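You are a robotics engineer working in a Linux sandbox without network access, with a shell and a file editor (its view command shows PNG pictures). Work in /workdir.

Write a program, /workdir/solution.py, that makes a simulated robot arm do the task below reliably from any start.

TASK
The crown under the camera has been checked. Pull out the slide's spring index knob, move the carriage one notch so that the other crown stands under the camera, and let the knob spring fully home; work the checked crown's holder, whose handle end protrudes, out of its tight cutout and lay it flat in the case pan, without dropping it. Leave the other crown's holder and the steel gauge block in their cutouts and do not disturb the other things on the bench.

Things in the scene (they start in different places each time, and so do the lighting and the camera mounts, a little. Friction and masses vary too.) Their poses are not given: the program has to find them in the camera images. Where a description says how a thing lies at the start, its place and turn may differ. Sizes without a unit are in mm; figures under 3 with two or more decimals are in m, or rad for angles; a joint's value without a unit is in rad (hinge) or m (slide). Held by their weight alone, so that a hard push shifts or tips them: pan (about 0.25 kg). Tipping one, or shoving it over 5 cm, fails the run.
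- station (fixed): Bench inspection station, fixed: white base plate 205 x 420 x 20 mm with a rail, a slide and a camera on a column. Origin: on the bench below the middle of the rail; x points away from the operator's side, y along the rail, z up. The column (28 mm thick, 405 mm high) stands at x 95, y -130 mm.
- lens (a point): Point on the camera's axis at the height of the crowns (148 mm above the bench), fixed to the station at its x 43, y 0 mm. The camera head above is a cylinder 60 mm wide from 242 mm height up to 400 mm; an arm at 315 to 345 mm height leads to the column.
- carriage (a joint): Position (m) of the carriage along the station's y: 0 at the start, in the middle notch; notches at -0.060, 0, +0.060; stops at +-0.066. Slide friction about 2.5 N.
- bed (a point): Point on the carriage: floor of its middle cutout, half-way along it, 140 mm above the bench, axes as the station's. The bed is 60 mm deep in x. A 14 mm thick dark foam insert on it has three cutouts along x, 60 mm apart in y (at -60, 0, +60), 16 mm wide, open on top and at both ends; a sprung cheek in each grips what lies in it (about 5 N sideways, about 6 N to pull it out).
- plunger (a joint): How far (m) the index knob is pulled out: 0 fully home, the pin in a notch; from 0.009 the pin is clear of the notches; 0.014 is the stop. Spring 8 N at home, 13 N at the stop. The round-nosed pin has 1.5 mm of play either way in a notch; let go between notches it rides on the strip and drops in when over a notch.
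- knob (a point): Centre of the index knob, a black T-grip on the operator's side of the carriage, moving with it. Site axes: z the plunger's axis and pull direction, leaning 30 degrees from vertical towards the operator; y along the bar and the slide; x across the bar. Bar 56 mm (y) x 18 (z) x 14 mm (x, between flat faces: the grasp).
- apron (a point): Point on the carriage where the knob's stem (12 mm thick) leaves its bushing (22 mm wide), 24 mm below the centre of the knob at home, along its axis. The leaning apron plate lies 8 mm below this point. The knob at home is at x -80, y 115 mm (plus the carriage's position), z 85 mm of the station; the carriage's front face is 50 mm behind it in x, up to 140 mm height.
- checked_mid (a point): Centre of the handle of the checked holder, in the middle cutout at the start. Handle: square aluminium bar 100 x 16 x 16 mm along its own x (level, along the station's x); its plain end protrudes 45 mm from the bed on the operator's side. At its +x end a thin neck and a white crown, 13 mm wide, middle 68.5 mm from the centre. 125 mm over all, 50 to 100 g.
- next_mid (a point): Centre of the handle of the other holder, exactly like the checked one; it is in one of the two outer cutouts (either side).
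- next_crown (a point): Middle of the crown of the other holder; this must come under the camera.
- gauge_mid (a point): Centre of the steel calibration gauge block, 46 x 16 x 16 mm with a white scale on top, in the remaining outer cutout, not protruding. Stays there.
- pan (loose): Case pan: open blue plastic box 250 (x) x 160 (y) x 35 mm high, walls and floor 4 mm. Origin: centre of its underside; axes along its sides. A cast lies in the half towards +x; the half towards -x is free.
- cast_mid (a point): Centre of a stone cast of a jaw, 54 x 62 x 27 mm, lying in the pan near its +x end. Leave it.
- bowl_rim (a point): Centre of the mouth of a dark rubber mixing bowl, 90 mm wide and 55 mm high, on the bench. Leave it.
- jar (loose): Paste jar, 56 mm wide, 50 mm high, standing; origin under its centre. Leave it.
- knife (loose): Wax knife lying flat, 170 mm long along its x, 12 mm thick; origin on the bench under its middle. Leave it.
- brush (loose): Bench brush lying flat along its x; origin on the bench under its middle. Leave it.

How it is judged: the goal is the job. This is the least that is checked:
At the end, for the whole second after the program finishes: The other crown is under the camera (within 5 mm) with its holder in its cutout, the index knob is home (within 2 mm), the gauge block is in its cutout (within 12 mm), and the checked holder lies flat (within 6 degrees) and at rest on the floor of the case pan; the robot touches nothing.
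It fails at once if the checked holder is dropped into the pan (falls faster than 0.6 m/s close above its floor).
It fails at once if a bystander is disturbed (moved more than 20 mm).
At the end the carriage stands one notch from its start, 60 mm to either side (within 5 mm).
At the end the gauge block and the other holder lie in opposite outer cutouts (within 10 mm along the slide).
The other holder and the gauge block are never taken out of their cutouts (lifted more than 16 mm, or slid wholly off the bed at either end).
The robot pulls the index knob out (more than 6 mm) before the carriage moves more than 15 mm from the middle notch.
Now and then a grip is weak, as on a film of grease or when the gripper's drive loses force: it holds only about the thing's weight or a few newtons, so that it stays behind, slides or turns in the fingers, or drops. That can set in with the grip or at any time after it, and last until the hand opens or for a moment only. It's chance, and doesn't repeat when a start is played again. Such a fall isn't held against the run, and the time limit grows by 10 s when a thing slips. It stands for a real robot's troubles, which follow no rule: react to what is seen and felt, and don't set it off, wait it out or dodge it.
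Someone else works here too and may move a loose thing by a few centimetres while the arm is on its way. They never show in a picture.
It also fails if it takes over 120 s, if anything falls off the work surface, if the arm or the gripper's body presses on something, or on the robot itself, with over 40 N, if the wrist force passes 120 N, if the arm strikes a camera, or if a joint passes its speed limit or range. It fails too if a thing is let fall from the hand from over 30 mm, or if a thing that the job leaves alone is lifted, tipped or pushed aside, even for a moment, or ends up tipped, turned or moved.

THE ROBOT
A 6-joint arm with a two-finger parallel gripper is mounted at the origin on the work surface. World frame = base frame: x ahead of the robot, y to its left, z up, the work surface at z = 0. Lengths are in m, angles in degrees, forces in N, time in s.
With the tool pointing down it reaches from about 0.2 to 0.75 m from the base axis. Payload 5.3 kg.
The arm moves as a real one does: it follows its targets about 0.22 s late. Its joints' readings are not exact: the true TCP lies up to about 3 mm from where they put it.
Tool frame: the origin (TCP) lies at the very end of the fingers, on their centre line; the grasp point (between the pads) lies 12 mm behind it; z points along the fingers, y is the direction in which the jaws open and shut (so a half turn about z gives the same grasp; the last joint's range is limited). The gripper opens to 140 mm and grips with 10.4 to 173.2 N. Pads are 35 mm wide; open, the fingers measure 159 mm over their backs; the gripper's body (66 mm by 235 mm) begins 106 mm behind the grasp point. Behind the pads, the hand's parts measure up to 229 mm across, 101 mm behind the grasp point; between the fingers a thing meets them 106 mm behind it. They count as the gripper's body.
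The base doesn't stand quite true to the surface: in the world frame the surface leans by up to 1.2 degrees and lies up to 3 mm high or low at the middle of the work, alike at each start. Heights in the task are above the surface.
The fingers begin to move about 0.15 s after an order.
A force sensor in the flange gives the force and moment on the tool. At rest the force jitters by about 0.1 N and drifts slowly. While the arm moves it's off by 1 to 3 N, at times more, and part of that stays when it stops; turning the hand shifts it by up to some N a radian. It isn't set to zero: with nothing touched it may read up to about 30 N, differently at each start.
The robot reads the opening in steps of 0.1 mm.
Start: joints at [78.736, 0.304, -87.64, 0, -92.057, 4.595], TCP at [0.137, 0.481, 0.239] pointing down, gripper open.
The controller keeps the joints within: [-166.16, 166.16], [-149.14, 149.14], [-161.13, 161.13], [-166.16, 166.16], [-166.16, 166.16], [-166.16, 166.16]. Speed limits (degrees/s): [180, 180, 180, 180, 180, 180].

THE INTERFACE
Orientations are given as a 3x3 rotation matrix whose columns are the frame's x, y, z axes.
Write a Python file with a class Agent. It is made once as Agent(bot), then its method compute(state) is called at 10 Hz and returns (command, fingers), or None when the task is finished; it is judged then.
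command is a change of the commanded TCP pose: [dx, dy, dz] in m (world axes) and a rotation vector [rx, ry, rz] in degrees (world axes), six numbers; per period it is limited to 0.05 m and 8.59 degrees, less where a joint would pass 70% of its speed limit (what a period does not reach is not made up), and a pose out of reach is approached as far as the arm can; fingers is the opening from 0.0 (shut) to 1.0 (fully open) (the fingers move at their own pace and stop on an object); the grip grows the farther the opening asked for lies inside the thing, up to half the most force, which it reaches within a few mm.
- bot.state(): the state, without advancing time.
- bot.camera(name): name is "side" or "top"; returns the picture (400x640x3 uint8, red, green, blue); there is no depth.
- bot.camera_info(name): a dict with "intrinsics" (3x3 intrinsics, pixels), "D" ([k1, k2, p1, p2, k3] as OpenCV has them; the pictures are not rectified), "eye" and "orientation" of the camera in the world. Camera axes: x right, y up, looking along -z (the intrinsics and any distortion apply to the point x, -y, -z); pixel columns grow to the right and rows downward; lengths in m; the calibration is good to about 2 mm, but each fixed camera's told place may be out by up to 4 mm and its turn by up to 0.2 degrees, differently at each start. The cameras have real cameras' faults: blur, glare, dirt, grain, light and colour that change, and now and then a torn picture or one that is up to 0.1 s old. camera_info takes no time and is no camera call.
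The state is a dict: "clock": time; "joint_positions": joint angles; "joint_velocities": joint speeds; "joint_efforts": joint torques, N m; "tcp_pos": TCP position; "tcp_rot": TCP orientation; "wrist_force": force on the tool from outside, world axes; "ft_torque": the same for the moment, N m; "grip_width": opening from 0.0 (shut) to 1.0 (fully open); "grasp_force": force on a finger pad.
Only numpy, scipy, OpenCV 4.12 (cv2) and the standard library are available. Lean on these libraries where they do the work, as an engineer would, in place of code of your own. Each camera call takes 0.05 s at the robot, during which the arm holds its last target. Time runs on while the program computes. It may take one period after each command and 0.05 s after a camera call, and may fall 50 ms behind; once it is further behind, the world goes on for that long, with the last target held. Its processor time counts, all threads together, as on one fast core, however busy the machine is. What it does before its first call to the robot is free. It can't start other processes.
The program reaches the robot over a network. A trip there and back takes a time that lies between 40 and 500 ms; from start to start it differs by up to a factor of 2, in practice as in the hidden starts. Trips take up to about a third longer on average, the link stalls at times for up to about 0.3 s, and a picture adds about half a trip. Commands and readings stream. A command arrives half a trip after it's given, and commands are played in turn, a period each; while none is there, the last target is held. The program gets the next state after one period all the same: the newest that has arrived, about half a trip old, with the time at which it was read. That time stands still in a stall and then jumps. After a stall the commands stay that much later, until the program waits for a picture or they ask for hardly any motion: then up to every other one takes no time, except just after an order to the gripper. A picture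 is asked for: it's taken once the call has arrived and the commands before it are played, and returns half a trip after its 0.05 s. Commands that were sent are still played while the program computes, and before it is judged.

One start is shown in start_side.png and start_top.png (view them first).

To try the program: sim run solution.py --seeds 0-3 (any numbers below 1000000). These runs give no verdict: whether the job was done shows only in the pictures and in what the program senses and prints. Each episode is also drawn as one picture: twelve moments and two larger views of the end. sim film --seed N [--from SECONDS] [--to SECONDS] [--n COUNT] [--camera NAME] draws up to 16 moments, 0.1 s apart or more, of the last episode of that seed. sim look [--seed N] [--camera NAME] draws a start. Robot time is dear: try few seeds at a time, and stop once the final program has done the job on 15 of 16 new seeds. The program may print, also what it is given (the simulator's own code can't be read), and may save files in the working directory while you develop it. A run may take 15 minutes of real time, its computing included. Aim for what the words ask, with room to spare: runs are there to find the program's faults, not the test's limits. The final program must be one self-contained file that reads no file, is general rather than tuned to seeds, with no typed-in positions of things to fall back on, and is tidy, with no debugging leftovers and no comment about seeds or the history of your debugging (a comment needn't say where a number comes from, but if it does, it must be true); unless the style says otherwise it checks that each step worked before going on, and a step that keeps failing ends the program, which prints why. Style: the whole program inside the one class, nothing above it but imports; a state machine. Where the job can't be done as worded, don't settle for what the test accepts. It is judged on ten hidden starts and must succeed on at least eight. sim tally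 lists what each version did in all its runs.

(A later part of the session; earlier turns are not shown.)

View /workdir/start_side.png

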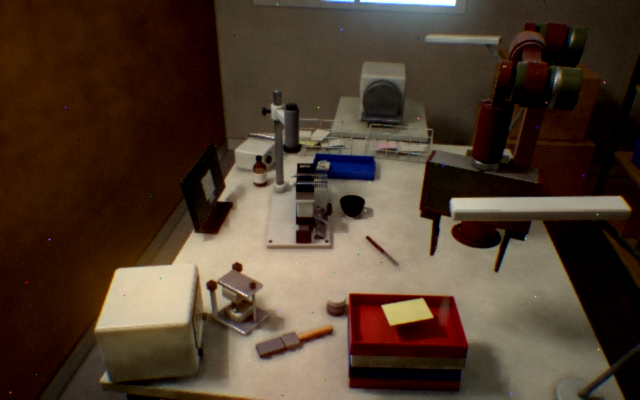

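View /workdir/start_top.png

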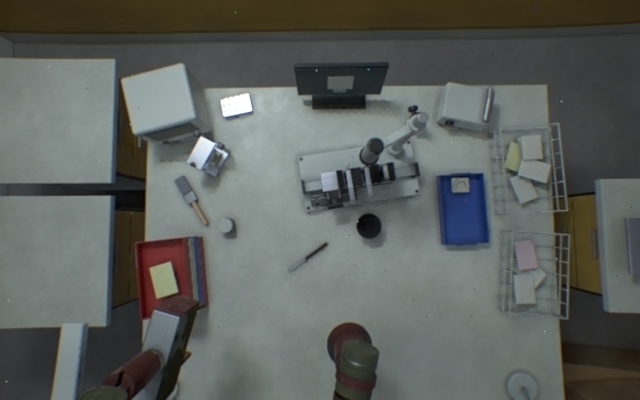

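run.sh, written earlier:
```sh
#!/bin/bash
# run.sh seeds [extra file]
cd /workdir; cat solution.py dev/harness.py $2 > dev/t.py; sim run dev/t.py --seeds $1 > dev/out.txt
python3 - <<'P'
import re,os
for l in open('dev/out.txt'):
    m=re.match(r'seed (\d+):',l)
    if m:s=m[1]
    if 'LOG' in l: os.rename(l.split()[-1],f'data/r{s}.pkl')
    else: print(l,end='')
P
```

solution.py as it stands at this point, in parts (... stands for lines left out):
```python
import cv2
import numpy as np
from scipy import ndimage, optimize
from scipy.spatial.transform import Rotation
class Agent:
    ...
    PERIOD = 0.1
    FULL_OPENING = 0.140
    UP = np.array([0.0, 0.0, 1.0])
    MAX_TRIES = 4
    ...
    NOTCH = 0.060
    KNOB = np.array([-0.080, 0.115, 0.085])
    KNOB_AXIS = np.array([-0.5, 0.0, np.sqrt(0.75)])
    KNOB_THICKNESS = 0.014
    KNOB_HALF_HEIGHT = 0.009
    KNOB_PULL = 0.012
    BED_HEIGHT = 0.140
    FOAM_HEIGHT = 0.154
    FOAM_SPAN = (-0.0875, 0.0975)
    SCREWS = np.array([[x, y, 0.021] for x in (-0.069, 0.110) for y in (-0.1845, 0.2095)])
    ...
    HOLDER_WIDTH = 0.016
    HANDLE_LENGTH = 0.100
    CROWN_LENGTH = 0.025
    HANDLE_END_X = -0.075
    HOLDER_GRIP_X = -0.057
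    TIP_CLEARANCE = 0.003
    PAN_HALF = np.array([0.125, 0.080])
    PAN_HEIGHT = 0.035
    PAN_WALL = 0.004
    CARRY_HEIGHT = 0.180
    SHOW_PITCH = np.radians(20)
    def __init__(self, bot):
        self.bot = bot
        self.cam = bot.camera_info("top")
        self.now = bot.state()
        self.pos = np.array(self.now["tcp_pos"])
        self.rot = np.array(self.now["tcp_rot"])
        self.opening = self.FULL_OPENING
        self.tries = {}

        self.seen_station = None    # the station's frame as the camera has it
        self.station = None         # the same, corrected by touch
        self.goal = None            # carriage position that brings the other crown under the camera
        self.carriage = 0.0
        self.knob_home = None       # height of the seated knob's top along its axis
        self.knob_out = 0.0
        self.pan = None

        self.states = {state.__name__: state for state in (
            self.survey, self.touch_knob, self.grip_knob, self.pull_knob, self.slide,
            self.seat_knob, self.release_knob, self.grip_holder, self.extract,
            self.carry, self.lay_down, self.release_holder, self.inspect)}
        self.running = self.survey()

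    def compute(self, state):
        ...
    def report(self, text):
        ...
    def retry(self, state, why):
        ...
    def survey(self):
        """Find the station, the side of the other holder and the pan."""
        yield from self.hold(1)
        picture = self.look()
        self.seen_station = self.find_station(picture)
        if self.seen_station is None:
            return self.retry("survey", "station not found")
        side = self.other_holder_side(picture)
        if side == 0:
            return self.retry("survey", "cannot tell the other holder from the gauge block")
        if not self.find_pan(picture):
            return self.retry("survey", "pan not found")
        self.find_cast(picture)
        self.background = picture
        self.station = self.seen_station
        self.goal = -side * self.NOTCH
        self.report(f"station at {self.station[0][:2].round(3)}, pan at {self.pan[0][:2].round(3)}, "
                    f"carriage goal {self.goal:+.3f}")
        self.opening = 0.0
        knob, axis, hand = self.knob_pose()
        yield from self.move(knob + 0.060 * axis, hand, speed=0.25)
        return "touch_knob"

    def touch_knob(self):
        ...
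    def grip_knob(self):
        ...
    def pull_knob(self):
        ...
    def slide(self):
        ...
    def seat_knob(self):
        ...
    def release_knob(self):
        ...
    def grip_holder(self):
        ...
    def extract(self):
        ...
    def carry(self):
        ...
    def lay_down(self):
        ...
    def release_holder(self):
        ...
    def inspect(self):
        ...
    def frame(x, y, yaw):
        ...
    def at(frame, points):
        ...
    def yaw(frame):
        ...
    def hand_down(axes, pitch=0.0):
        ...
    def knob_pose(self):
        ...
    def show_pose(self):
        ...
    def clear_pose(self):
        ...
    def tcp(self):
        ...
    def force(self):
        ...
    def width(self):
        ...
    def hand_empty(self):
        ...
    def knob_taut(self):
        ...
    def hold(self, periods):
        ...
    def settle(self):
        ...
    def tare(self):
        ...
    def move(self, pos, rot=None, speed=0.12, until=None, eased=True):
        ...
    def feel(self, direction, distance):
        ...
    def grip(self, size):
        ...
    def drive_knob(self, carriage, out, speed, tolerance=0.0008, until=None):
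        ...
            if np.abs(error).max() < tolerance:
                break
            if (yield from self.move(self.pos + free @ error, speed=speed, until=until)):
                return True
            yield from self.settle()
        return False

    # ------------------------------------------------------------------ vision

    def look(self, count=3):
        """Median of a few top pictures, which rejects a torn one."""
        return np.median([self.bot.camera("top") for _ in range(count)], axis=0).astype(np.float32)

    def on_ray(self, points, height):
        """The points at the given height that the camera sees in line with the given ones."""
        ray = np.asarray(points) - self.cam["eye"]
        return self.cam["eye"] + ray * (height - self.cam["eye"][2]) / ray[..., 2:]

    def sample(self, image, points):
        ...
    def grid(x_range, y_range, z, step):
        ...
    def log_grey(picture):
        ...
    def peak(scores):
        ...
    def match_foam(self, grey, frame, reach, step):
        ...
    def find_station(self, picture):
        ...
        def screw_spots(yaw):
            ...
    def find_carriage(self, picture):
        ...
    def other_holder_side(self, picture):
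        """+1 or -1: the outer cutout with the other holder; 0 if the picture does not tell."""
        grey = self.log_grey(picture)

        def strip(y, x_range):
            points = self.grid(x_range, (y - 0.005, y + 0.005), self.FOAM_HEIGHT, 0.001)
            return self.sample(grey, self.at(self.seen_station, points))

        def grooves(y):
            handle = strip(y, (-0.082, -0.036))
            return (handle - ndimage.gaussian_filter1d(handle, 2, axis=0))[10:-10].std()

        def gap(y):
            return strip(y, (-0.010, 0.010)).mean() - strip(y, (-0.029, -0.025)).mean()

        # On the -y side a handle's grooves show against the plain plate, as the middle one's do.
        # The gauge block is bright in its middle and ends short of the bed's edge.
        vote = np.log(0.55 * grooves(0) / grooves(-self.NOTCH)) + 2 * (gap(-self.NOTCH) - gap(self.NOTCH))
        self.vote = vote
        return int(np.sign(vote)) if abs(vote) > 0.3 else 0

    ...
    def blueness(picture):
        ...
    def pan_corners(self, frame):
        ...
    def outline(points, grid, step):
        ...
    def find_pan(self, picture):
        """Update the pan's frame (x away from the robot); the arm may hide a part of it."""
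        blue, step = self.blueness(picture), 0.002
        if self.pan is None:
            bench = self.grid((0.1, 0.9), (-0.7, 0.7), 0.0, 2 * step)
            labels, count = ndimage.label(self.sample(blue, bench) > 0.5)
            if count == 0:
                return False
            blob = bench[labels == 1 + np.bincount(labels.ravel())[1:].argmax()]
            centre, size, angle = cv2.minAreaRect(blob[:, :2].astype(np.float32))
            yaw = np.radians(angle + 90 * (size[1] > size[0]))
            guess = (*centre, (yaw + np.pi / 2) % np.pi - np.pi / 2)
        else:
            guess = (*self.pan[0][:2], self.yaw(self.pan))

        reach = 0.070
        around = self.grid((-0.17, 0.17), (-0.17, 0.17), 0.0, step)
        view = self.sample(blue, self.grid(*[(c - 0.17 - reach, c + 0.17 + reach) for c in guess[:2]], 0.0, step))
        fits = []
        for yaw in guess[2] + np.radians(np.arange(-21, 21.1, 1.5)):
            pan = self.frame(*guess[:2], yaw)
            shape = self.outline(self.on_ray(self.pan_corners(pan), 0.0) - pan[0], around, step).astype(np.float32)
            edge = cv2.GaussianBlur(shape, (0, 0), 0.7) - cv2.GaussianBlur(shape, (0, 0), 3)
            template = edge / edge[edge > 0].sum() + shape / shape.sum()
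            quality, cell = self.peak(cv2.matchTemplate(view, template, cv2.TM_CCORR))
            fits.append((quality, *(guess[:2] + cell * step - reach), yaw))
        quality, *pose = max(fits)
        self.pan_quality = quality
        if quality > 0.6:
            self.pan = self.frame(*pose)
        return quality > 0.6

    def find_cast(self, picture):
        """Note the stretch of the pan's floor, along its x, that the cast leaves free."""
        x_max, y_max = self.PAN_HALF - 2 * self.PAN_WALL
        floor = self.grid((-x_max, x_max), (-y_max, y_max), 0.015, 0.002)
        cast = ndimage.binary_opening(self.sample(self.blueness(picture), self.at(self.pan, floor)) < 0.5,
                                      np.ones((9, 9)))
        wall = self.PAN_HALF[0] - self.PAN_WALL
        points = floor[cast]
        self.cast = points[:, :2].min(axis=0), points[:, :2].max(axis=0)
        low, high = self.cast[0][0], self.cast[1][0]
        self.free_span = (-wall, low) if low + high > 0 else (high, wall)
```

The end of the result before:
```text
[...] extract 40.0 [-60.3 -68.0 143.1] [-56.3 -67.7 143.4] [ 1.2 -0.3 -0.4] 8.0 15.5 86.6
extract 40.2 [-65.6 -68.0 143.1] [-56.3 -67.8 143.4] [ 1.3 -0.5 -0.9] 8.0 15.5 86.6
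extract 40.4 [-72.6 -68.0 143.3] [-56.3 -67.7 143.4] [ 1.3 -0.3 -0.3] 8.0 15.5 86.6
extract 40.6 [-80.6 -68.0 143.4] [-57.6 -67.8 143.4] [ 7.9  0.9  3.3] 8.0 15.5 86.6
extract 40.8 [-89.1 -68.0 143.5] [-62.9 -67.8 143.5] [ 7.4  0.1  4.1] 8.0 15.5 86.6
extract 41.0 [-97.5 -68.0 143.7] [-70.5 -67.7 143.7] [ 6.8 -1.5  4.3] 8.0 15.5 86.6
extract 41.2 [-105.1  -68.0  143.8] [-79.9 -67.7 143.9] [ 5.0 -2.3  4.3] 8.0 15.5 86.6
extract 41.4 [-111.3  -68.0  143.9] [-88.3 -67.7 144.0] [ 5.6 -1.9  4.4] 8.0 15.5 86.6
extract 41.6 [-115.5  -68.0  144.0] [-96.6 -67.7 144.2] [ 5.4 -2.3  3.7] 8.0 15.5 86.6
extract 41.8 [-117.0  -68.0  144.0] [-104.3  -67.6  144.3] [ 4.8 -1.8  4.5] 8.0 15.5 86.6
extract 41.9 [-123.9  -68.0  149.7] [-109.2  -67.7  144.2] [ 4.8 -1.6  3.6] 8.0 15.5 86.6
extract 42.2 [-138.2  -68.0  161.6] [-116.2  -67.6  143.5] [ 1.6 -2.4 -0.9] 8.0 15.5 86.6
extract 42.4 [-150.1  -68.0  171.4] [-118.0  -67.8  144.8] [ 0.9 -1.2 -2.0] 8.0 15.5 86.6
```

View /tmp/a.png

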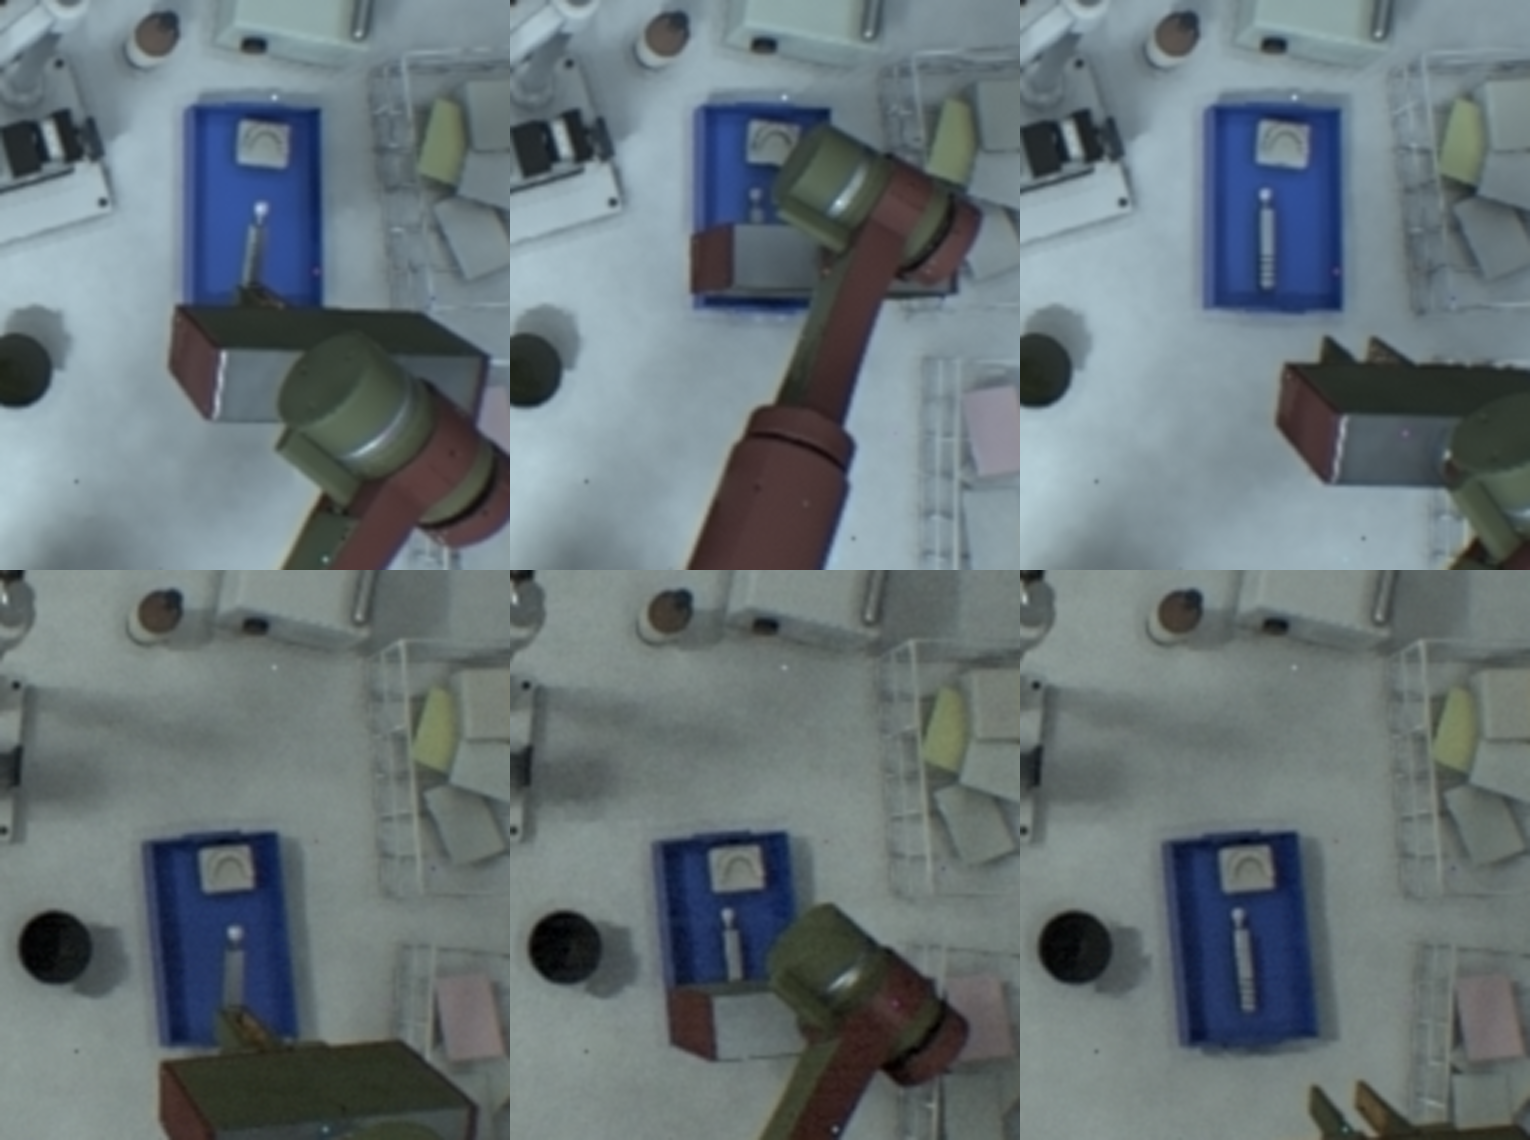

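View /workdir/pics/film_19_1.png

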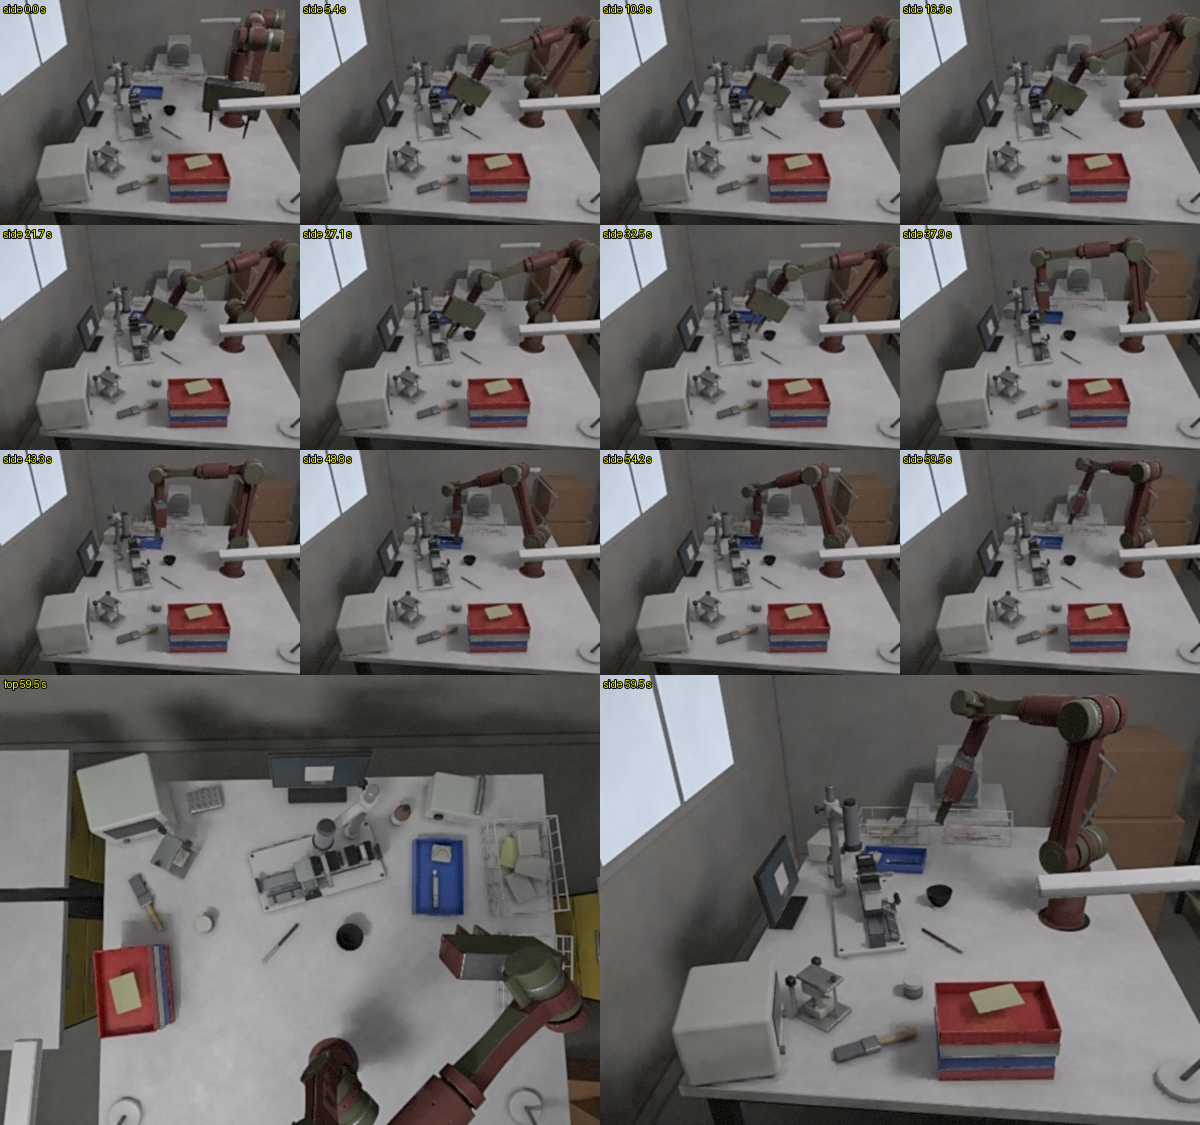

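```bash
cd /workdir; python3 - <<'E'
s=open('solution.py').read()
vision=s[s.index('    # ------------------------------------------------------------------ vision'):]
head='''import itertools

import cv2
import numpy as np
from scipy import ndimage, optimize
from scipy.spatial.transform import Rotation


class Agent:
    """Indexes the slide by one notch and lays the checked holder in the case pan.

    A state machine: each state is a generator method that yields one arm command per
    period and returns the name of the next state. Lengths are in m, angles in rad.
    Positions are as the top camera has them; the arm's readings are aligned with
    that by touch. A frame is a pair (origin, rotation matrix).
    """

    PERIOD = 0.1
    MAX_TRIES = 4
    UP = np.array([0.0, 0.0, 1.0])

    # The hand.
    FULL_OPENING = 0.140
    APPROACH_OPENING = 0.044
    PAD_HALF_WIDTH = 0.0175
    FINGER_LENGTH = 0.113
    BODY_HALF = (0.033, 0.118)

    # The station, in its own frame.
    NOTCH = 0.060
    KNOB = np.array([-0.080, 0.115, 0.085])
    KNOB_AXIS = np.array([-0.5, 0.0, np.sqrt(0.75)])
    KNOB_THICKNESS = 0.014
    KNOB_HALF_HEIGHT = 0.009
    KNOB_PULL = 0.012
    BED_HEIGHT = 0.140
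    FOAM_HEIGHT = 0.154
    FOAM_SPAN = (-0.0875, 0.0975)
    PLATE = np.array([[-0.082, -0.1975], [0.123, 0.2225]])
    PLATE_HEIGHT = 0.020
    SCREWS = np.array([[x, y, 0.021] for x in (-0.069, 0.110) for y in (-0.1845, 0.2095)])
    LANE_X = -0.195             # along this line a held holder passes clear of the station

    # The holder and the pan.
    HOLDER_WIDTH = 0.016
    HOLDER_LENGTH = 0.125
    HOLDER_GRIP_X = -0.057      # in the station's frame, on the protruding handle
    TIP_CLEARANCE = 0.003       # of the fingertips above the holder's underside
    PAN_HALF = np.array([0.125, 0.080])
    PAN_HEIGHT = 0.035
    PAN_WALL = 0.004
    CAST_HEIGHT = 0.027
    CARRY_HEIGHT = 0.190        # a holder hanging from the fingers still clears the bowl
    SHOW_PITCH = np.radians(20)

    def __init__(self, bot):
        self.bot = bot
        self.cam = bot.camera_info("top")
        self.now = bot.state()
        self.pos = np.array(self.now["tcp_pos"])        # commanded pose and opening
        self.rot = np.array(self.now["tcp_rot"])
        self.opening = self.FULL_OPENING
        self.arm_offset = np.zeros(3)   # the arm's readings less the camera's positions
        self.force_zero = np.array(self.now["wrist_force"])
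        self.tries = {}

        self.station = None
        self.carriage = 0.0
        self.goal = None            # carriage position with the other crown under the camera
        self.knob_out = None        # how far the knob stands out; None until it has been felt
        self.knob_seated = False
        self.hand_zero = None       # the gripping hand's place for knob home, middle notch

        self.pan = None
        self.cast = None            # corners of the cast's bounds in the pan's frame
        self.free_span = None       # stretch of the pan's floor along x beside the cast
        self.backgrounds = []       # pictures from before the holder was taken
        self.held = None            # droop of the held holder and its length ahead of the grip
        self.let_go_at = None
        self.lying = None           # frame of the holder where it lies

        self.states = {state.__name__: state for state in (
            self.survey, self.touch_knob, self.grip_knob, self.pull_knob, self.slide,
            self.seat_knob, self.release_knob, self.grip_holder, self.extract, self.carry,
            self.aim, self.lay_down, self.release_holder, self.inspect, self.pick_up)}
        self.running = self.survey()

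    def compute(self, state):
        self.now = state
        while True:
            try:
                return next(self.running), self.opening / self.FULL_OPENING
            except StopIteration as finished:
                if finished.value in ("done", "failed"):
                    return None
                self.running = self.states[finished.value]()

    def report(self, text):
        print(f"{self.now['clock']:5.1f} s: {text}")

    def give_up(self, why):
        self.report(f"giving up: {why}")
        return "failed"

    def retry(self, state, why):
        """The state to go on with after a setback, unless it keeps happening."""
        self.tries[why] = self.tries.get(why, 0) + 1
        if self.tries[why] >= self.MAX_TRIES:
            return self.give_up(why)
        self.report(f"{why}; going to {state}")
        return state

    # ------------------------------------------------------------------ states: the slide

    def survey(self):
        """Find the station, the side of the other holder and the pan."""
        yield from self.hold(1)
        picture = self.look()
        self.station = self.find_station(picture)
        if self.station is None:
            return self.retry("survey", "station not found")
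        side = self.other_holder_side(picture)
        if side == 0:
            return self.retry("survey", "cannot tell the other holder from the gauge block")
        if not (self.find_pan(picture) and self.find_cast(picture)):
            return self.retry("survey", "pan or cast not found")
        self.backgrounds = [picture]
        self.goal = -side * self.NOTCH
        self.report(f"station at {self.station[0][:2].round(3)}, pan at {self.pan[0][:2].round(3)}, "
                    f"carriage to go to {self.goal:+.3f}")
        return "touch_knob"

    def touch_knob(self):
        """Feel for the knob's top with shut fingers: the first time to align the arm
        with the camera, later to learn how far the knob stands out."""
        knob, axis, hand = self.knob_pose()
        top = knob + self.KNOB_HALF_HEIGHT * axis
        first = self.knob_out is None
        self.opening = 0.0
        yield from self.move(top + 0.045 * axis, hand, speed=0.25)
        yield from self.move(top + (0.009 if first else 0.012) * axis, speed=0.05)
        yield from self.settle()
        contact = yield from self.feel(-axis, 0.022, 3.0)
        yield from self.move(self.pos + 0.008 * axis, speed=0.04)
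        if contact is None:
            return self.retry("touch_knob", "knob not felt")
        height = (contact - top) @ axis
        if first:
            self.align(height * axis)
        self.knob_out = 0.0 if first or height < 0.0015 else height
        if self.knob_out == 0.0 and abs(self.carriage - self.goal) < 0.003:
            yield from self.move(top + 0.045 * axis, speed=0.08)
            self.report(f"knob home, carriage at {self.carriage:+.4f}")
            return "grip_holder"
        return "grip_knob"

    def grip_knob(self):
        knob, axis, hand = self.knob_pose()
        self.opening = self.APPROACH_OPENING
        yield from self.hold(4)
        yield from self.move(knob + (self.knob_out - 0.012) * axis, hand, speed=0.03)
        yield from self.settle()
        if not (yield from self.grip(self.KNOB_THICKNESS)):
            return self.retry("release_knob", "knob not between the fingers")
        across = hand[:, 1]
        self.align((self.tcp() - knob) @ across * across)
        self.hand_zero = self.tcp() - self.knob_out * axis - self.carriage * hand[:, 0]
        return "pull_knob"

    def pull_knob(self):
        yield from self.drive_knob(self.carriage, self.KNOB_PULL, speed=0.012, tolerance=(0.002, 0.0012))
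        if not self.knob_taut():
            return self.retry("release_knob", "knob slipped while being pulled")
        return "slide"

    def slide(self):
        """Move the carriage by the pulled knob until the camera sees it at the notch."""
        along = self.station[1][:, 1]

        def trouble():
            return not self.knob_taut() or abs(self.force() @ along) > 12.0

        yield from self.drive_knob(self.goal, self.KNOB_PULL, speed=0.02, tolerance=(0.0008, 0.0025),
                                   until=trouble)
        if trouble():
            return self.retry("release_knob", "knob slipped or carriage stuck while sliding")
        self.carriage = self.find_carriage(self.look())
        if abs(self.carriage - self.goal) < 0.0015:
            return "seat_knob"
        self.hand_zero += ((self.tcp() - self.hand_zero) @ along - self.carriage) * along
        if abs(self.carriage - self.goal) > 0.010:
            return self.retry("release_knob", "carriage stayed behind")
        return self.retry("slide", "carriage beside the notch")

    def seat_knob(self):
        """Ease the knob down. The spring keeps pulling only if the pin enters the notch."""
        for out in (0.007, 0.002):
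            yield from self.drive_knob(self.goal, out, speed=0.012, tolerance=(0.002, 0.0015))
            if not self.knob_taut():
                return self.retry("release_knob", "pin not felt entering the notch")
        self.knob_seated = True
        return "release_knob"

    def release_knob(self):
        """Let the knob spring home and see where the carriage stands."""
        seated, self.knob_seated = self.knob_seated, False
        self.opening = self.APPROACH_OPENING
        yield from self.hold(5)
        picture = self.look()
        self.backgrounds[1:] = [picture]
        self.carriage = self.find_carriage(picture)
        if abs(self.carriage) < 0.0012:
            self.knob_out = 0.0
            return "grip_knob"
        knob, axis, _ = self.knob_pose()
        yield from self.move(self.pos + (0.050 - (self.pos - knob) @ axis) * axis, speed=0.08)
        if seated and abs(self.carriage - self.goal) < 0.003:
            self.report(f"knob home, carriage at {self.carriage:+.4f}")
            return "grip_holder"
        return "touch_knob"

    # ------------------------------------------------------------------ states: the holder

    def grip_holder(self):
        """Take the protruding handle from above."""
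        handle = self.at(self.station, [self.HOLDER_GRIP_X, self.carriage, self.BED_HEIGHT + self.TIP_CLEARANCE])
        ahead, across, _ = self.station[1].T
        self.opening = self.APPROACH_OPENING
        yield from self.travel(handle - 0.055 * ahead + 0.050 * self.UP, self.hand_down(self.station[1]))
        yield from self.move(handle - 0.004 * ahead + 0.028 * self.UP, speed=0.08)
        yield from self.move(handle, speed=0.03)
        yield from self.settle()
        if not (yield from self.grip(self.HOLDER_WIDTH)):
            self.let_go_at = handle - 0.060 * ahead
            self.opening = self.APPROACH_OPENING
            yield from self.hold(4)
            yield from self.move(handle + 0.050 * self.UP, speed=0.08)
            return self.retry("inspect", "no holder in the cutout")
        self.align((self.tcp() - handle) @ across * across)
        return "extract"

    def extract(self):
        """Draw the holder out along its length, lifting it once the cheek has let go."""
        start, back = self.pos.copy(), -self.station[1][:, 0]
        yield from self.move(start + 0.062 * back + 0.001 * self.UP, speed=0.03, until=self.hand_empty)
        lane = self.at(self.station, [self.LANE_X, self.carriage, self.CARRY_HEIGHT])
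        yield from self.move(lane, speed=0.08, until=self.hand_empty)
        if not self.hand_empty():
            return "carry"
        self.let_go_at = self.tcp()
        if (self.tcp() - start) @ back < 0.080:
            return self.retry("grip_holder", "holder stayed behind")
        return self.retry("inspect", "holder fell")

    def carry(self):
        yield from self.travel(*self.show_pose(), until=self.hand_empty)
        yield from self.settle(until=self.hand_empty)
        return self.holder_lost() if self.hand_empty() else "aim"

    def aim(self):
        """See where the pan is now and how the holder sits in the fingers."""
        yield from self.hold(1)
        before = self.pan[0]
        picture = self.look()
        if self.hand_empty():
            return self.holder_lost()
        if not self.find_pan(picture):
            return self.retry("aim", "pan not seen under the hand")
        if np.linalg.norm(self.pan[0] - before) > 0.012:
            return self.retry("carry", "pan has moved")
        self.held = self.find_held_holder(picture)
        if self.held is None:
            return self.retry("aim", "holder not seen in the hand")
        self.report(f"holder droops {np.degrees(self.held[0]):.0f} deg, {self.held[1] * 1e3:.0f} mm ahead of the grip")
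        return "lay_down"

    def lay_down(self):
        """Lower the holder onto the free floor. Pitching the hand levels a drooping holder;
        what droop is left is taken out by an arc about its end, with the grip eased."""
        droop, ahead = self.held
        pitch = np.clip(droop, -self.SHOW_PITCH, np.radians(25))
        droop = np.clip(droop - pitch, 0.0, np.pi / 2)
        radius = ahead - 0.010 * np.sin(droop) ** 2
        end_x = np.mean(self.free_span) + self.HOLDER_LENGTH / 2
        flat_z = self.PAN_WALL + max(self.TIP_CLEARANCE, self.PAD_HALF_WIDTH * abs(np.sin(pitch)))
        hover = 0.015

        def on_arc(angle, lift=0.0):
            return self.at(self.pan, [end_x - radius * np.cos(angle), 0, flat_z + radius * np.sin(angle) + lift])

        def pan_stayed(picture):
            before = self.pan[0]
            return not self.find_pan(picture) or np.linalg.norm(self.pan[0] - before) < 0.010

        yield from self.move(on_arc(droop, 0.050), self.hand_down(self.pan[1], pitch), until=self.hand_empty)
        yield from self.settle(until=self.hand_empty)
        if self.hand_empty():
            return self.holder_lost()
        if not pan_stayed(self.look()):
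            return self.retry("lay_down", "pan has moved")

        yield from self.move(on_arc(droop, hover + ahead - radius), speed=0.035, until=self.hand_empty)
        yield from self.settle(until=self.hand_empty)
        if self.hand_empty():
            return self.holder_lost()
        yield from self.tare()
        self.opening = self.width() - 0.0006
        last = np.arcsin(hover / radius)
        if droop > last:
            def jammed():
                return np.linalg.norm(self.force()) > 45.0 or self.hand_empty()

            yield from self.move(on_arc(droop), speed=0.015, until=jammed)
            arc = [on_arc(angle) for angle in np.linspace(droop, last, 12)]
            yield from self.move(arc[-1], via=arc[:-1], speed=0.04, until=jammed)
            yield from self.settle()
        contact = yield from self.feel(-self.UP, 0.030, 8.0, tare=False)
        yield from self.move(self.pos + 0.002 * self.UP)
        picture = self.look()
        if self.hand_empty():
            return self.holder_lost()
        on_floor = contact is not None and contact[2] < flat_z + hover
        if on_floor and not self.floor_bare(picture, end_x):
            return "release_holder"
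        self.opening = self.HOLDER_WIDTH / 2
        return self.retry("carry", "holder not lying on the floor")

    def release_holder(self):
        self.let_go_at = self.tcp()
        self.opening = 0.036
        yield from self.hold(6)
        yield from self.move(self.pos + 0.030 * self.UP, speed=0.05)
        return "inspect"

    def inspect(self):
        """Stand clear and find the holder: finished if it lies on the pan's floor."""
        yield from self.travel(*self.clear_pose())
        yield from self.settle()
        picture = self.look()
        self.find_pan(picture)
        self.lying = self.find_lying_holder(picture)
        if self.lying is None:
            return self.retry("grip_holder" if self.held is None else "inspect", "holder not found")
        if np.all(self.support(self.holder_line(self.lying)) == self.PAN_WALL):
            self.report("holder lies on the floor of the pan")
            return "done"
        return self.retry("pick_up", "holder is not on the floor of the pan")

    def pick_up(self):
        """Take a fallen holder from where it lies."""
        plan = self.plan_pick()
        if plan is None:
            return self.give_up("the fallen holder lies too close to the station for the hand")
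        grasp, hand, propped = plan
        self.opening = 0.038
        yield from self.travel(grasp + 0.050 * self.UP, hand)
        yield from self.move(grasp + 0.024 * self.UP, speed=0.06)
        yield from self.settle()
        yield from self.tare()
        yield from self.move(grasp + (0.002 if propped else 0.010) * self.UP, speed=0.008, eased=False,
                             until=lambda: self.force()[2] > 3.0)
        if not propped:
            yield from self.feel(-self.UP, 0.022, 3.0, tare=False)
            yield from self.move(self.pos + 0.003 * self.UP)
        yield from self.settle()
        if (yield from self.grip(self.HOLDER_WIDTH)):
            yield from self.move(self.pos + 0.030 * self.UP, speed=0.05)
            return "carry"
        self.let_go_at = grasp
        self.opening = 0.038
        yield from self.hold(4)
        return self.retry("inspect", "missed the fallen holder")

    def holder_lost(self):
        self.let_go_at = self.tcp()
        return self.retry("inspect", "holder fell")

    # ------------------------------------------------------------------ geometry

    @staticmethod
    def frame(x, y, yaw):
        return np.array([x, y, 0.0]), Rotation.from_euler("z", yaw).as_matrix()

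    @staticmethod
    def at(frame, points):
        return frame[0] + np.asarray(points) @ frame[1].T

    @staticmethod
    def within(frame, points):
        return (np.asarray(points) - frame[0]) @ frame[1]

    @staticmethod
    def yaw(frame):
        return np.arctan2(frame[1][1, 0], frame[1][0, 0])

    @staticmethod
    def inside(points, low, high):
        return np.all((points >= low) & (points <= high), axis=-1)

    @staticmethod
    def hand_down(axes, pitch=0.0):
        """Fingers down and jaws along the y of axes; pitch swings the fingertips towards +x."""
        return axes @ Rotation.from_euler("y", -pitch).as_matrix() @ np.diag([1.0, -1.0, -1.0])

    def hand_points(self):
        """Points that fill the fingers, the body and the wrist, in the tool frame."""
        boxes = [(self.PAD_HALF_WIDTH, 0.030, 0.0, self.FINGER_LENGTH),
                 (*self.BODY_HALF, self.FINGER_LENGTH, 0.240), (0.040, 0.040, 0.240, 0.400)]
        return np.array([point for x, y, near, far in boxes for point in itertools.product(
            np.linspace(-x, x, 5), np.linspace(-y, y, 13), -np.linspace(near, far, 6))])

    def knob_pose(self):
        """Centre of the seated knob, its pull direction and the hand's orientation for it."""
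        axis, along = self.station[1] @ self.KNOB_AXIS, self.station[1][:, 1]
        centre = self.at(self.station, self.KNOB) + self.carriage * along
        return centre, axis, np.column_stack([along, np.cross(along, axis), -axis])

    def show_pose(self):
        """Hand pose in which the camera sees the held holder against the pan's free floor."""
        floor = self.at(self.pan, [self.free_span[0] + 0.035, -0.015, 0.0])
        return self.on_ray(floor, self.CARRY_HEIGHT), self.hand_down(self.pan[1], self.SHOW_PITCH)

    def clear_pose(self):
        """Hand pose on the robot's side of the pan that leaves the work in the camera's view."""
        pos = self.at(self.pan, [-0.160, -0.020, self.CARRY_HEIGHT])
        return pos, self.hand_down(self.pan[1], self.SHOW_PITCH)

    def holder_line(self, frame):
        """Points on the axis of a lying holder, whose frame is at its handle's centre;
        the last few mm at each end are left out, as they cannot prop it up."""
        return self.at(frame, np.outer(np.arange(-0.046, 0.071, 0.002), [1, 0, 0]))

    def support(self, points):
        """Height of whatever lies under the points: bench, base plate, pan or cast."""
        on_station, in_pan = self.within(self.station, points)[:, :2], self.within(self.pan, points)[:, :2]
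        floor = self.PAN_HALF - self.PAN_WALL
        return np.select([self.inside(in_pan, *self.cast), self.inside(in_pan, -floor, floor),
                          self.inside(in_pan, -self.PAN_HALF, self.PAN_HALF), self.inside(on_station, *self.PLATE)],
                         [self.PAN_WALL + self.CAST_HEIGHT, self.PAN_WALL, self.PAN_HEIGHT, self.PLATE_HEIGHT])

    def hits_station(self, points):
        knob_y = self.KNOB[1] + self.carriage
        boxes = [((-0.040, -0.200), (0.050, 0.225), 0.156),                     # rail and carriage
                 ((-0.075, -0.008), (0.000, 0.008), 0.156),                     # the other holder
                 ((-0.092, knob_y - 0.028), (0.000, knob_y + 0.028), 0.098),    # knob
                 ((-0.070, 0.030), (0.000, 0.200), 0.050),                      # notched strip
                 ((0.005, -0.150), (0.115, 0.040), 0.405)]                      # camera and column
        local, margin = self.within(self.station, points), 0.006
        return any(self.inside(local, np.r_[low, -1] - margin, np.r_[high, top] + margin).any()
                   for low, high, top in boxes)

    def plan_pick(self):
        """Fingertip point and hand orientation for the lying holder, near its middle if the
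        station leaves room, and whether it is propped up there. None if there is no room."""
        line = self.holder_line(self.lying)
        heights, index = self.support(line), np.arange(len(line))
        middle = len(line) * 2 // 5
        # It rests on the highest chord across its centre of mass.
        chords = [heights[a] + (heights[b] - heights[a]) * (index - a) / (b - a)
                  for a in range(middle) for b in range(middle + 1, len(line))]
        underside = max(chords, key=lambda chord: chord[middle])
        axes = self.frame(0, 0, (self.yaw(self.lying) + np.pi / 2) % np.pi - np.pi / 2)[1]
        fingers = self.grid((-0.021, 0.021), (-0.030, 0.030), 0, 0.003).reshape(-1, 3) @ axes.T
        options = []
        for shift, pitch in itertools.product((0, -8, 8, -16, 16), np.radians([0, 25, -20])):
            k = middle + shift
            ground = self.support(line[k] + fingers).max()
            grasp = self.on_ray(line[k] + 0.012 * self.UP, underside[k] + 0.012)
            grasp[2] = max(underside[k], ground) + self.PAD_HALF_WIDTH * abs(np.sin(pitch))
            hand = self.hand_down(axes, pitch)
            if not self.hits_station(self.at((grasp, hand), self.hand_points())):
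                cost = max(ground - underside[k], 0.0) + 0.0002 * abs(shift) + 0.008 * abs(pitch)
                options.append((cost, grasp, hand, underside[k] > ground + 0.004))
        return min(options, key=lambda option: option[0])[1:] if options else None

    # ------------------------------------------------------------------ motion and touch

    def tcp(self):
        return self.now["tcp_pos"] - self.arm_offset

    def align(self, miss):
        """Take up the miss between where a thing was felt and where it was seen."""
        self.arm_offset = self.arm_offset + miss
        self.pos = self.pos - miss

    def force(self):
        """Force on the tool since the last tare."""
        return self.now["wrist_force"] - self.force_zero

    def width(self):
        return self.now["grip_width"] * self.FULL_OPENING

    def hand_empty(self):
        return self.width() < self.HOLDER_WIDTH - 0.005

    def knob_taut(self):
        return self.force() @ self.station[1] @ self.KNOB_AXIS < -4.5

    def hold(self, periods):
        for _ in range(periods):
            yield np.zeros(6)

    def settle(self, until=lambda: False):
        """Wait until the commands under way are played and the arm stands still."""
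        start, trail = self.now["clock"], []
        while len(trail) < 25 and not until():
            trail.append((self.now["clock"], self.tcp()))
            if len(trail) > 8:
                (then, before), (now, place) = trail[-3], trail[-1]
                if now > max(then + 0.1, start + 0.7) and np.linalg.norm(place - before) < 0.0003:
                    return
            yield np.zeros(6)

    def tare(self):
        readings = []
        for _ in range(3):
            readings.append(self.now["wrist_force"])
            yield np.zeros(6)
        self.force_zero = np.mean(readings, axis=0)

    def move(self, pos, rot=None, speed=0.12, via=(), eased=True, until=lambda: False):
        """Move in straight lines at the given mean speed. True if until() cut it short."""
        path = np.array([self.pos, *via, pos])
        lengths = np.r_[0, np.linalg.norm(np.diff(path, axis=0), axis=1).cumsum()]
        turn = np.zeros(3) if rot is None else Rotation.from_matrix(rot @ self.rot.T).as_rotvec()
        seconds = max(lengths[-1] / speed, np.linalg.norm(turn) / 0.8, self.PERIOD)
        progress = np.linspace(0, 1, int(np.ceil(seconds / self.PERIOD)) + 1)
        if eased:
            progress = progress ** 2 * (3 - 2 * progress)
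        points = np.column_stack([np.interp(progress * lengths[-1], lengths, axis) for axis in path.T])
        for shift, part in zip(np.diff(points, axis=0), np.diff(progress)):
            if until():
                return True
            self.pos = self.pos + shift
            self.rot = Rotation.from_rotvec(part * turn).as_matrix() @ self.rot
            yield np.r_[shift, np.degrees(part * turn)]
        return False

    def travel(self, pos, rot, until=lambda: False):
        """Move at carrying height, by way of the lane in front of the station when passing its end."""
        start, end = self.within(self.station, [self.pos, pos])
        corner_y = self.PLATE[0, 1] - 0.020
        via = [[*start[:2], self.CARRY_HEIGHT], [*end[:2], self.CARRY_HEIGHT]]
        if (start[1] - corner_y) * (end[1] - corner_y) < 0:
            via[1:1] = [[min(x, self.LANE_X), max(y, corner_y), self.CARRY_HEIGHT] for x, y, _ in (start, end)]
        return (yield from self.move(pos, rot, speed=0.18, via=self.at(self.station, via), until=until))

    def feel(self, direction, distance, threshold, tare=True):
        """Creep until something resists. Returns the TCP at the contact, or None."""
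        if tare:
            yield from self.tare()
        touched = yield from self.move(self.pos + distance * direction, speed=0.003, eased=False,
                                       until=lambda: self.force() @ direction < -threshold)
        return self.tcp() if touched else None

    def grip(self, size):
        """Close slowly, centre the hand on the first pad's touch, then squeeze.
        True if something of the given size is held."""
        across = self.rot[:, 1]
        self.opening = min(self.opening, size + 0.021)
        yield from self.tare()
        while self.opening > size - 0.002:
            push = self.force() @ across
            if abs(push) > 1.8:
                miss = (self.tcp() - self.pos) @ across + np.sign(push) * max(self.width() - size, 0.0) / 2
                self.opening = self.width() + 0.002
                yield from self.move(self.pos + miss * across, speed=0.02)
                yield from self.settle()
                break
            self.opening -= 0.0009
            yield np.zeros(6)
        self.opening = size - 0.008
        yield from self.settle()
        return abs(self.width() - size) < 0.003

    def drive_knob(self, carriage, out, speed, tolerance, until=lambda: False):
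        """Bring the held knob to a carriage position and a pull, making up for the arm's give."""
        _, axis, hand = self.knob_pose()
        directions = np.column_stack([hand[:, 0], axis])
        for _ in range(3):
            error = np.array([carriage, out]) - (self.tcp() - self.hand_zero) @ directions
            error[np.abs(error) < tolerance] = 0.0
            if until() or not error.any():
                return
            yield from self.move(self.pos + directions @ error, speed=speed, until=until)
            yield from self.settle(until)

'''
vision=vision.replace('self.seen_station','self.station').replace('        self.vote = vote\n','').replace('        self.pan_quality = quality\n','')
vision=vision.replace('''    def look(self, count=3):
        """Median of a few top pictures, which rejects a torn one."""
        return np.median([self.bot.camera("top") for _ in range(count)], axis=0).astype(np.float32)
''','''    def look(self):
        """Median of three top pictures, which rejects a torn one."""
        pictures = [self.bot.camera("top") for _ in range(3)]
        self.now = self.bot.state()
        return np.median(pictures, axis=0).astype(np.float32)
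''').replace('99.5','99.8')
vision=vision[:vision.index('    def find_cast')]+'''    def find_cast(self, picture):
        """Note where the cast lies in the pan and which stretch of the floor it leaves free."""
        x_max, y_max = self.PAN_HALF - 2 * self.PAN_WALL
        floor = self.grid((-x_max, x_max), (-y_max, y_max), 0.015, 0.002)
        pale = self.sample(self.blueness(picture), self.at(self.pan, floor)) < 0.5
        cast = floor[ndimage.binary_opening(pale, np.ones((9, 9)))][:, :2]
        if len(cast) == 0:
            return False
        low, high = self.cast = cast.min(axis=0), cast.max(axis=0)
        wall = self.PAN_HALF[0] - self.PAN_WALL
        self.free_span = (-wall, low[0]) if low[0] + high[0] > 0 else (high[0], wall)
        return self.free_span[1] - self.free_span[0] > self.HOLDER_LENGTH + 0.010

    def find_held_holder(self, picture):
        """Droop of the holder in the fingers and its length ahead of the grip, or None.
        The camera looks at the pan from one side, so a droop shows as a slant."""
        pale = 1 - self.blueness(picture)
        grip = self.tcp() - (self.HOLDER_WIDTH / 2 - self.TIP_CLEARANCE) * self.rot[:, 2]
        reach = np.arange(0.022, 0.145, 0.002)
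        offsets = np.arange(-0.024, 0.0241, 0.002)
        fits = []
        for droop in np.radians(np.arange(-30, 125, 2)):
            direction = self.rot @ [np.cos(droop), 0, np.sin(droop)]
            line = self.on_ray(grip + np.outer(reach, direction), grip[2])
            span = line[-1] - line[0]
            normal = np.cross(self.UP, span) / np.linalg.norm(span)
            band = self.sample(pale, line[:, None] + offsets[:, None] * normal)
            middle = ndimage.uniform_filter1d(band, 5, axis=1)[:, 8:-8]
            ridge = middle - np.maximum(band[:, :-16], band[:, 16:])
            evidence = np.cumsum(ridge - 0.25, axis=0) * np.linalg.norm(span) / len(reach)
            fits.append((evidence.max(), droop, reach[evidence.max(axis=1).argmax()]))
        evidence, droop, ahead = max(fits)
        self.ev = evidence
        if evidence < 0.004:
            return None
        # A slant that moves the end by only a few pixels is no sign of a droop.
        return droop if abs(droop) * (ahead - reach[0]) > 0.012 else 0.0, ahead

    def floor_bare(self, picture, end_x):
        """Whether the pan's floor shows where the front of the laid holder should be."""
        front = self.grid((end_x - 0.050, end_x - 0.034), (-0.010, 0.010), 0.016, 0.002)
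        return self.sample(self.blueness(picture), self.at(self.pan, front)).mean(axis=0).min() > 0.7

    def novelty(self, picture, area, step):
        """On a level grid: 1 where a narrow grey thing lies that was not there before, else 0."""
        grey, changes = self.log_grey(picture), []
        for background in self.backgrounds:
            pan_then = cv2.dilate((self.blueness(background) > 0.3).astype(np.uint8), np.ones((7, 7), np.uint8))
            bench = cv2.inpaint(background.astype(np.uint8), pan_then, 3, cv2.INPAINT_TELEA)
            change = np.clip(128 + 100 * (grey - self.log_grey(bench)), 0, 255).astype(np.uint8)
            changes.append(cv2.absdiff(change, cv2.medianBlur(change, 15)) / 100)
        novel = np.clip(np.min(changes, axis=0) / 0.12, 0, 1)
        tint = np.log(picture + 8) - grey[..., None]
        tinted = np.abs(tint - np.median(tint[100:300, 160:480], axis=(0, 1))).max(axis=2) > 0.15
        novel[ndimage.binary_dilation(ndimage.binary_opening(tinted, iterations=2), iterations=2)] = 0
        novel = self.sample(novel.astype(np.float32), area)

        def covered(points, grow):
            mask = self.outline(self.on_ray(points, area[0, 0, 2]), area, step)
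            return (cv2.dilate if grow > 0 else cv2.erode)(mask, np.ones((3, 3), np.uint8), iterations=abs(grow)) > 0

        def box(frame, *sides):
            return self.at(frame, list(itertools.product(*sides)))

        pan = self.pan_corners(self.pan)
        novel[covered(pan, 2)] = 0
        novel = np.where(covered(pan, -2), 1 - self.sample(self.blueness(picture), area), novel)
        novel[covered(box(self.pan, *np.transpose(self.cast), [0.015]), 1)] = 0
        cutout = box(self.station, (-0.075, 0.050), self.carriage + np.array([-0.008, 0.008]), (0.140, 0.156))
        novel[covered(cutout, 2)] = 0
        novel[covered(self.at((self.tcp(), self.rot), self.hand_points()), 3)] = 0
        return novel

    def find_lying_holder(self, picture):
        """Frame of the holder (at its handle's centre, x towards the crown) near where it
        left the hand, or None."""
        step, reach, half = 0.002, 0.22, 0.084
        area = self.grid(*[(c - reach - half, c + reach + half) for c in self.let_go_at[:2]], 0.012, step)
        novel = self.novelty(picture, area, step)
        patch = self.grid((-half, half), (-half, half), 0.0, step)

        def fit(yaw):
            x, y, _ = np.moveaxis(patch @ self.frame(0, 0, yaw)[1], -1, 0)
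            depth = np.maximum(np.minimum(0.050 - abs(x), 0.008 - abs(y)), 0.0065 - np.hypot(x - 0.0685, y))
            shape, border = np.clip(0.5 + depth / 0.003, 0, 1), np.clip(1 - abs(depth + 0.008) / 0.004, 0, 1)
            template = (shape / shape.sum() - border / border.sum()).astype(np.float32)
            quality, cell = self.peak(cv2.matchTemplate(novel, template, cv2.TM_CCORR))
            return quality, *(self.let_go_at[:2] + cell * step - reach), yaw

        rough = max(map(fit, np.radians(np.arange(0, 360, 8))))[-1]
        quality, *pose = max(fit(rough + flip + turn) for flip in (0, np.pi) for turn in np.radians(np.arange(-6, 7, 1.5)))
        self.ev = quality; self.nov = novel
        return self.frame(*pose) if quality > 0.25 else None
'''
open('solution.py','w').write(head+vision)
E
cat > dev/inj.py <<'E'

_H=Agent
class Agent(_H):
    """Fault injection for exercising the recovery states."""
    def inject(s,r):
        c,w=r; name=s.running.__name__
        s.cnt=getattr(s,'cnt',{}); s.cnt[name]=s.cnt.get(name,0)+1
        for (st,t0,n,width) in s.plan():
            if name==st and s.cnt[name]==t0: s.ov=[n,width]; print('INJECT',st,t0,n,width)
        ov=getattr(s,'ov',[0,0])
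        if ov[0]>0:
            ov[0]-=1; w=ov[1]/.14
        return c,w
E
cat > dev/p1.py <<'E'
    def plan(s):
        k=int(abs(s.station[0][0])*1000) if s.station else 0
        return {604:[('slide',18,4,.02),('carry',8,3,.022)],605:[('slide',18,4,.02),('carry',8,3,.022)],
                666:[('pull_knob',8,4,.02),('carry',22,1,.0163)],667:[('pull_knob',8,4,.02),('carry',22,1,.0163)]}.get(k,[])
E
dev/run.sh 3-5 "dev/inj.py dev/p1.py"
```

```text
seed 3: ran (82.41 s, 0.63 s of it while the program computed)
  peaks (forces smoothed over 0.04 s; joint_speed as a share of its limit): {'wrist_N': 37.75, 'joint_speed': 0.29}
  printed:
      1.6 s: station at [ 0.668 -0.   ], pan at [ 0.569 -0.383], carriage to go to +0.060
     35.5 s: knob home, carriage at +0.0600
     45.8 s: holder stayed behind; going to grip_holder
     61.4 s: holder droops 0 deg, 116 mm ahead of the grip
     80.7 s: holder lies on the floor of the pan
seed 4: ran (68.67 s, 0.62 s of it while the program computed)
  peaks (forces smoothed over 0.04 s; joint_speed as a share of its limit): {'wrist_N': 32.25, 'joint_speed': 0.3}
  printed:
      1.1 s: station at [0.65  0.026], pan at [ 0.562 -0.385], carriage to go to +0.060
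     33.0 s: knob home, carriage at +0.0614
     50.3 s: holder droops 0 deg, 88 mm ahead of the grip
     67.0 s: holder lies on the floor of the pan
seed 5: ran (110.85 s, 0.89 s of it while the program computed)
  peaks (forces smoothed over 0.04 s; joint_speed as a share of its limit): {'wrist_N': 70.77, 'joint_speed': 0.27}
  printed:
      1.2 s: station at [0.605 0.031], pan at [ 0.556 -0.288], carriage to go to +0.060
    INJECT slide 18 4 0.02
     21.6 s: knob slipped or carriage stuck while sliding; going to release_knob
     46.9 s: knob home, carriage at +0.0614
     57.0 s: holder stayed behind; going to grip_holder
    INJECT carry 8 3 0.022
     68.4 s: holder fell; going to inspect
     71.4 s: holder is not on the floor of the pan; going to pick_up
     90.0 s: holder droops 0 deg, 70 mm ahead of the grip
    109.2 s: holder lies on the floor of the pan
seed 3 drawn, picture: /workdir/pics/film_22_3.png
seed 4 drawn, picture: /workdir/pics/film_22_4.png
seed 5 drawn, picture: /workdir/pics/film_22_5.png
3 run
```

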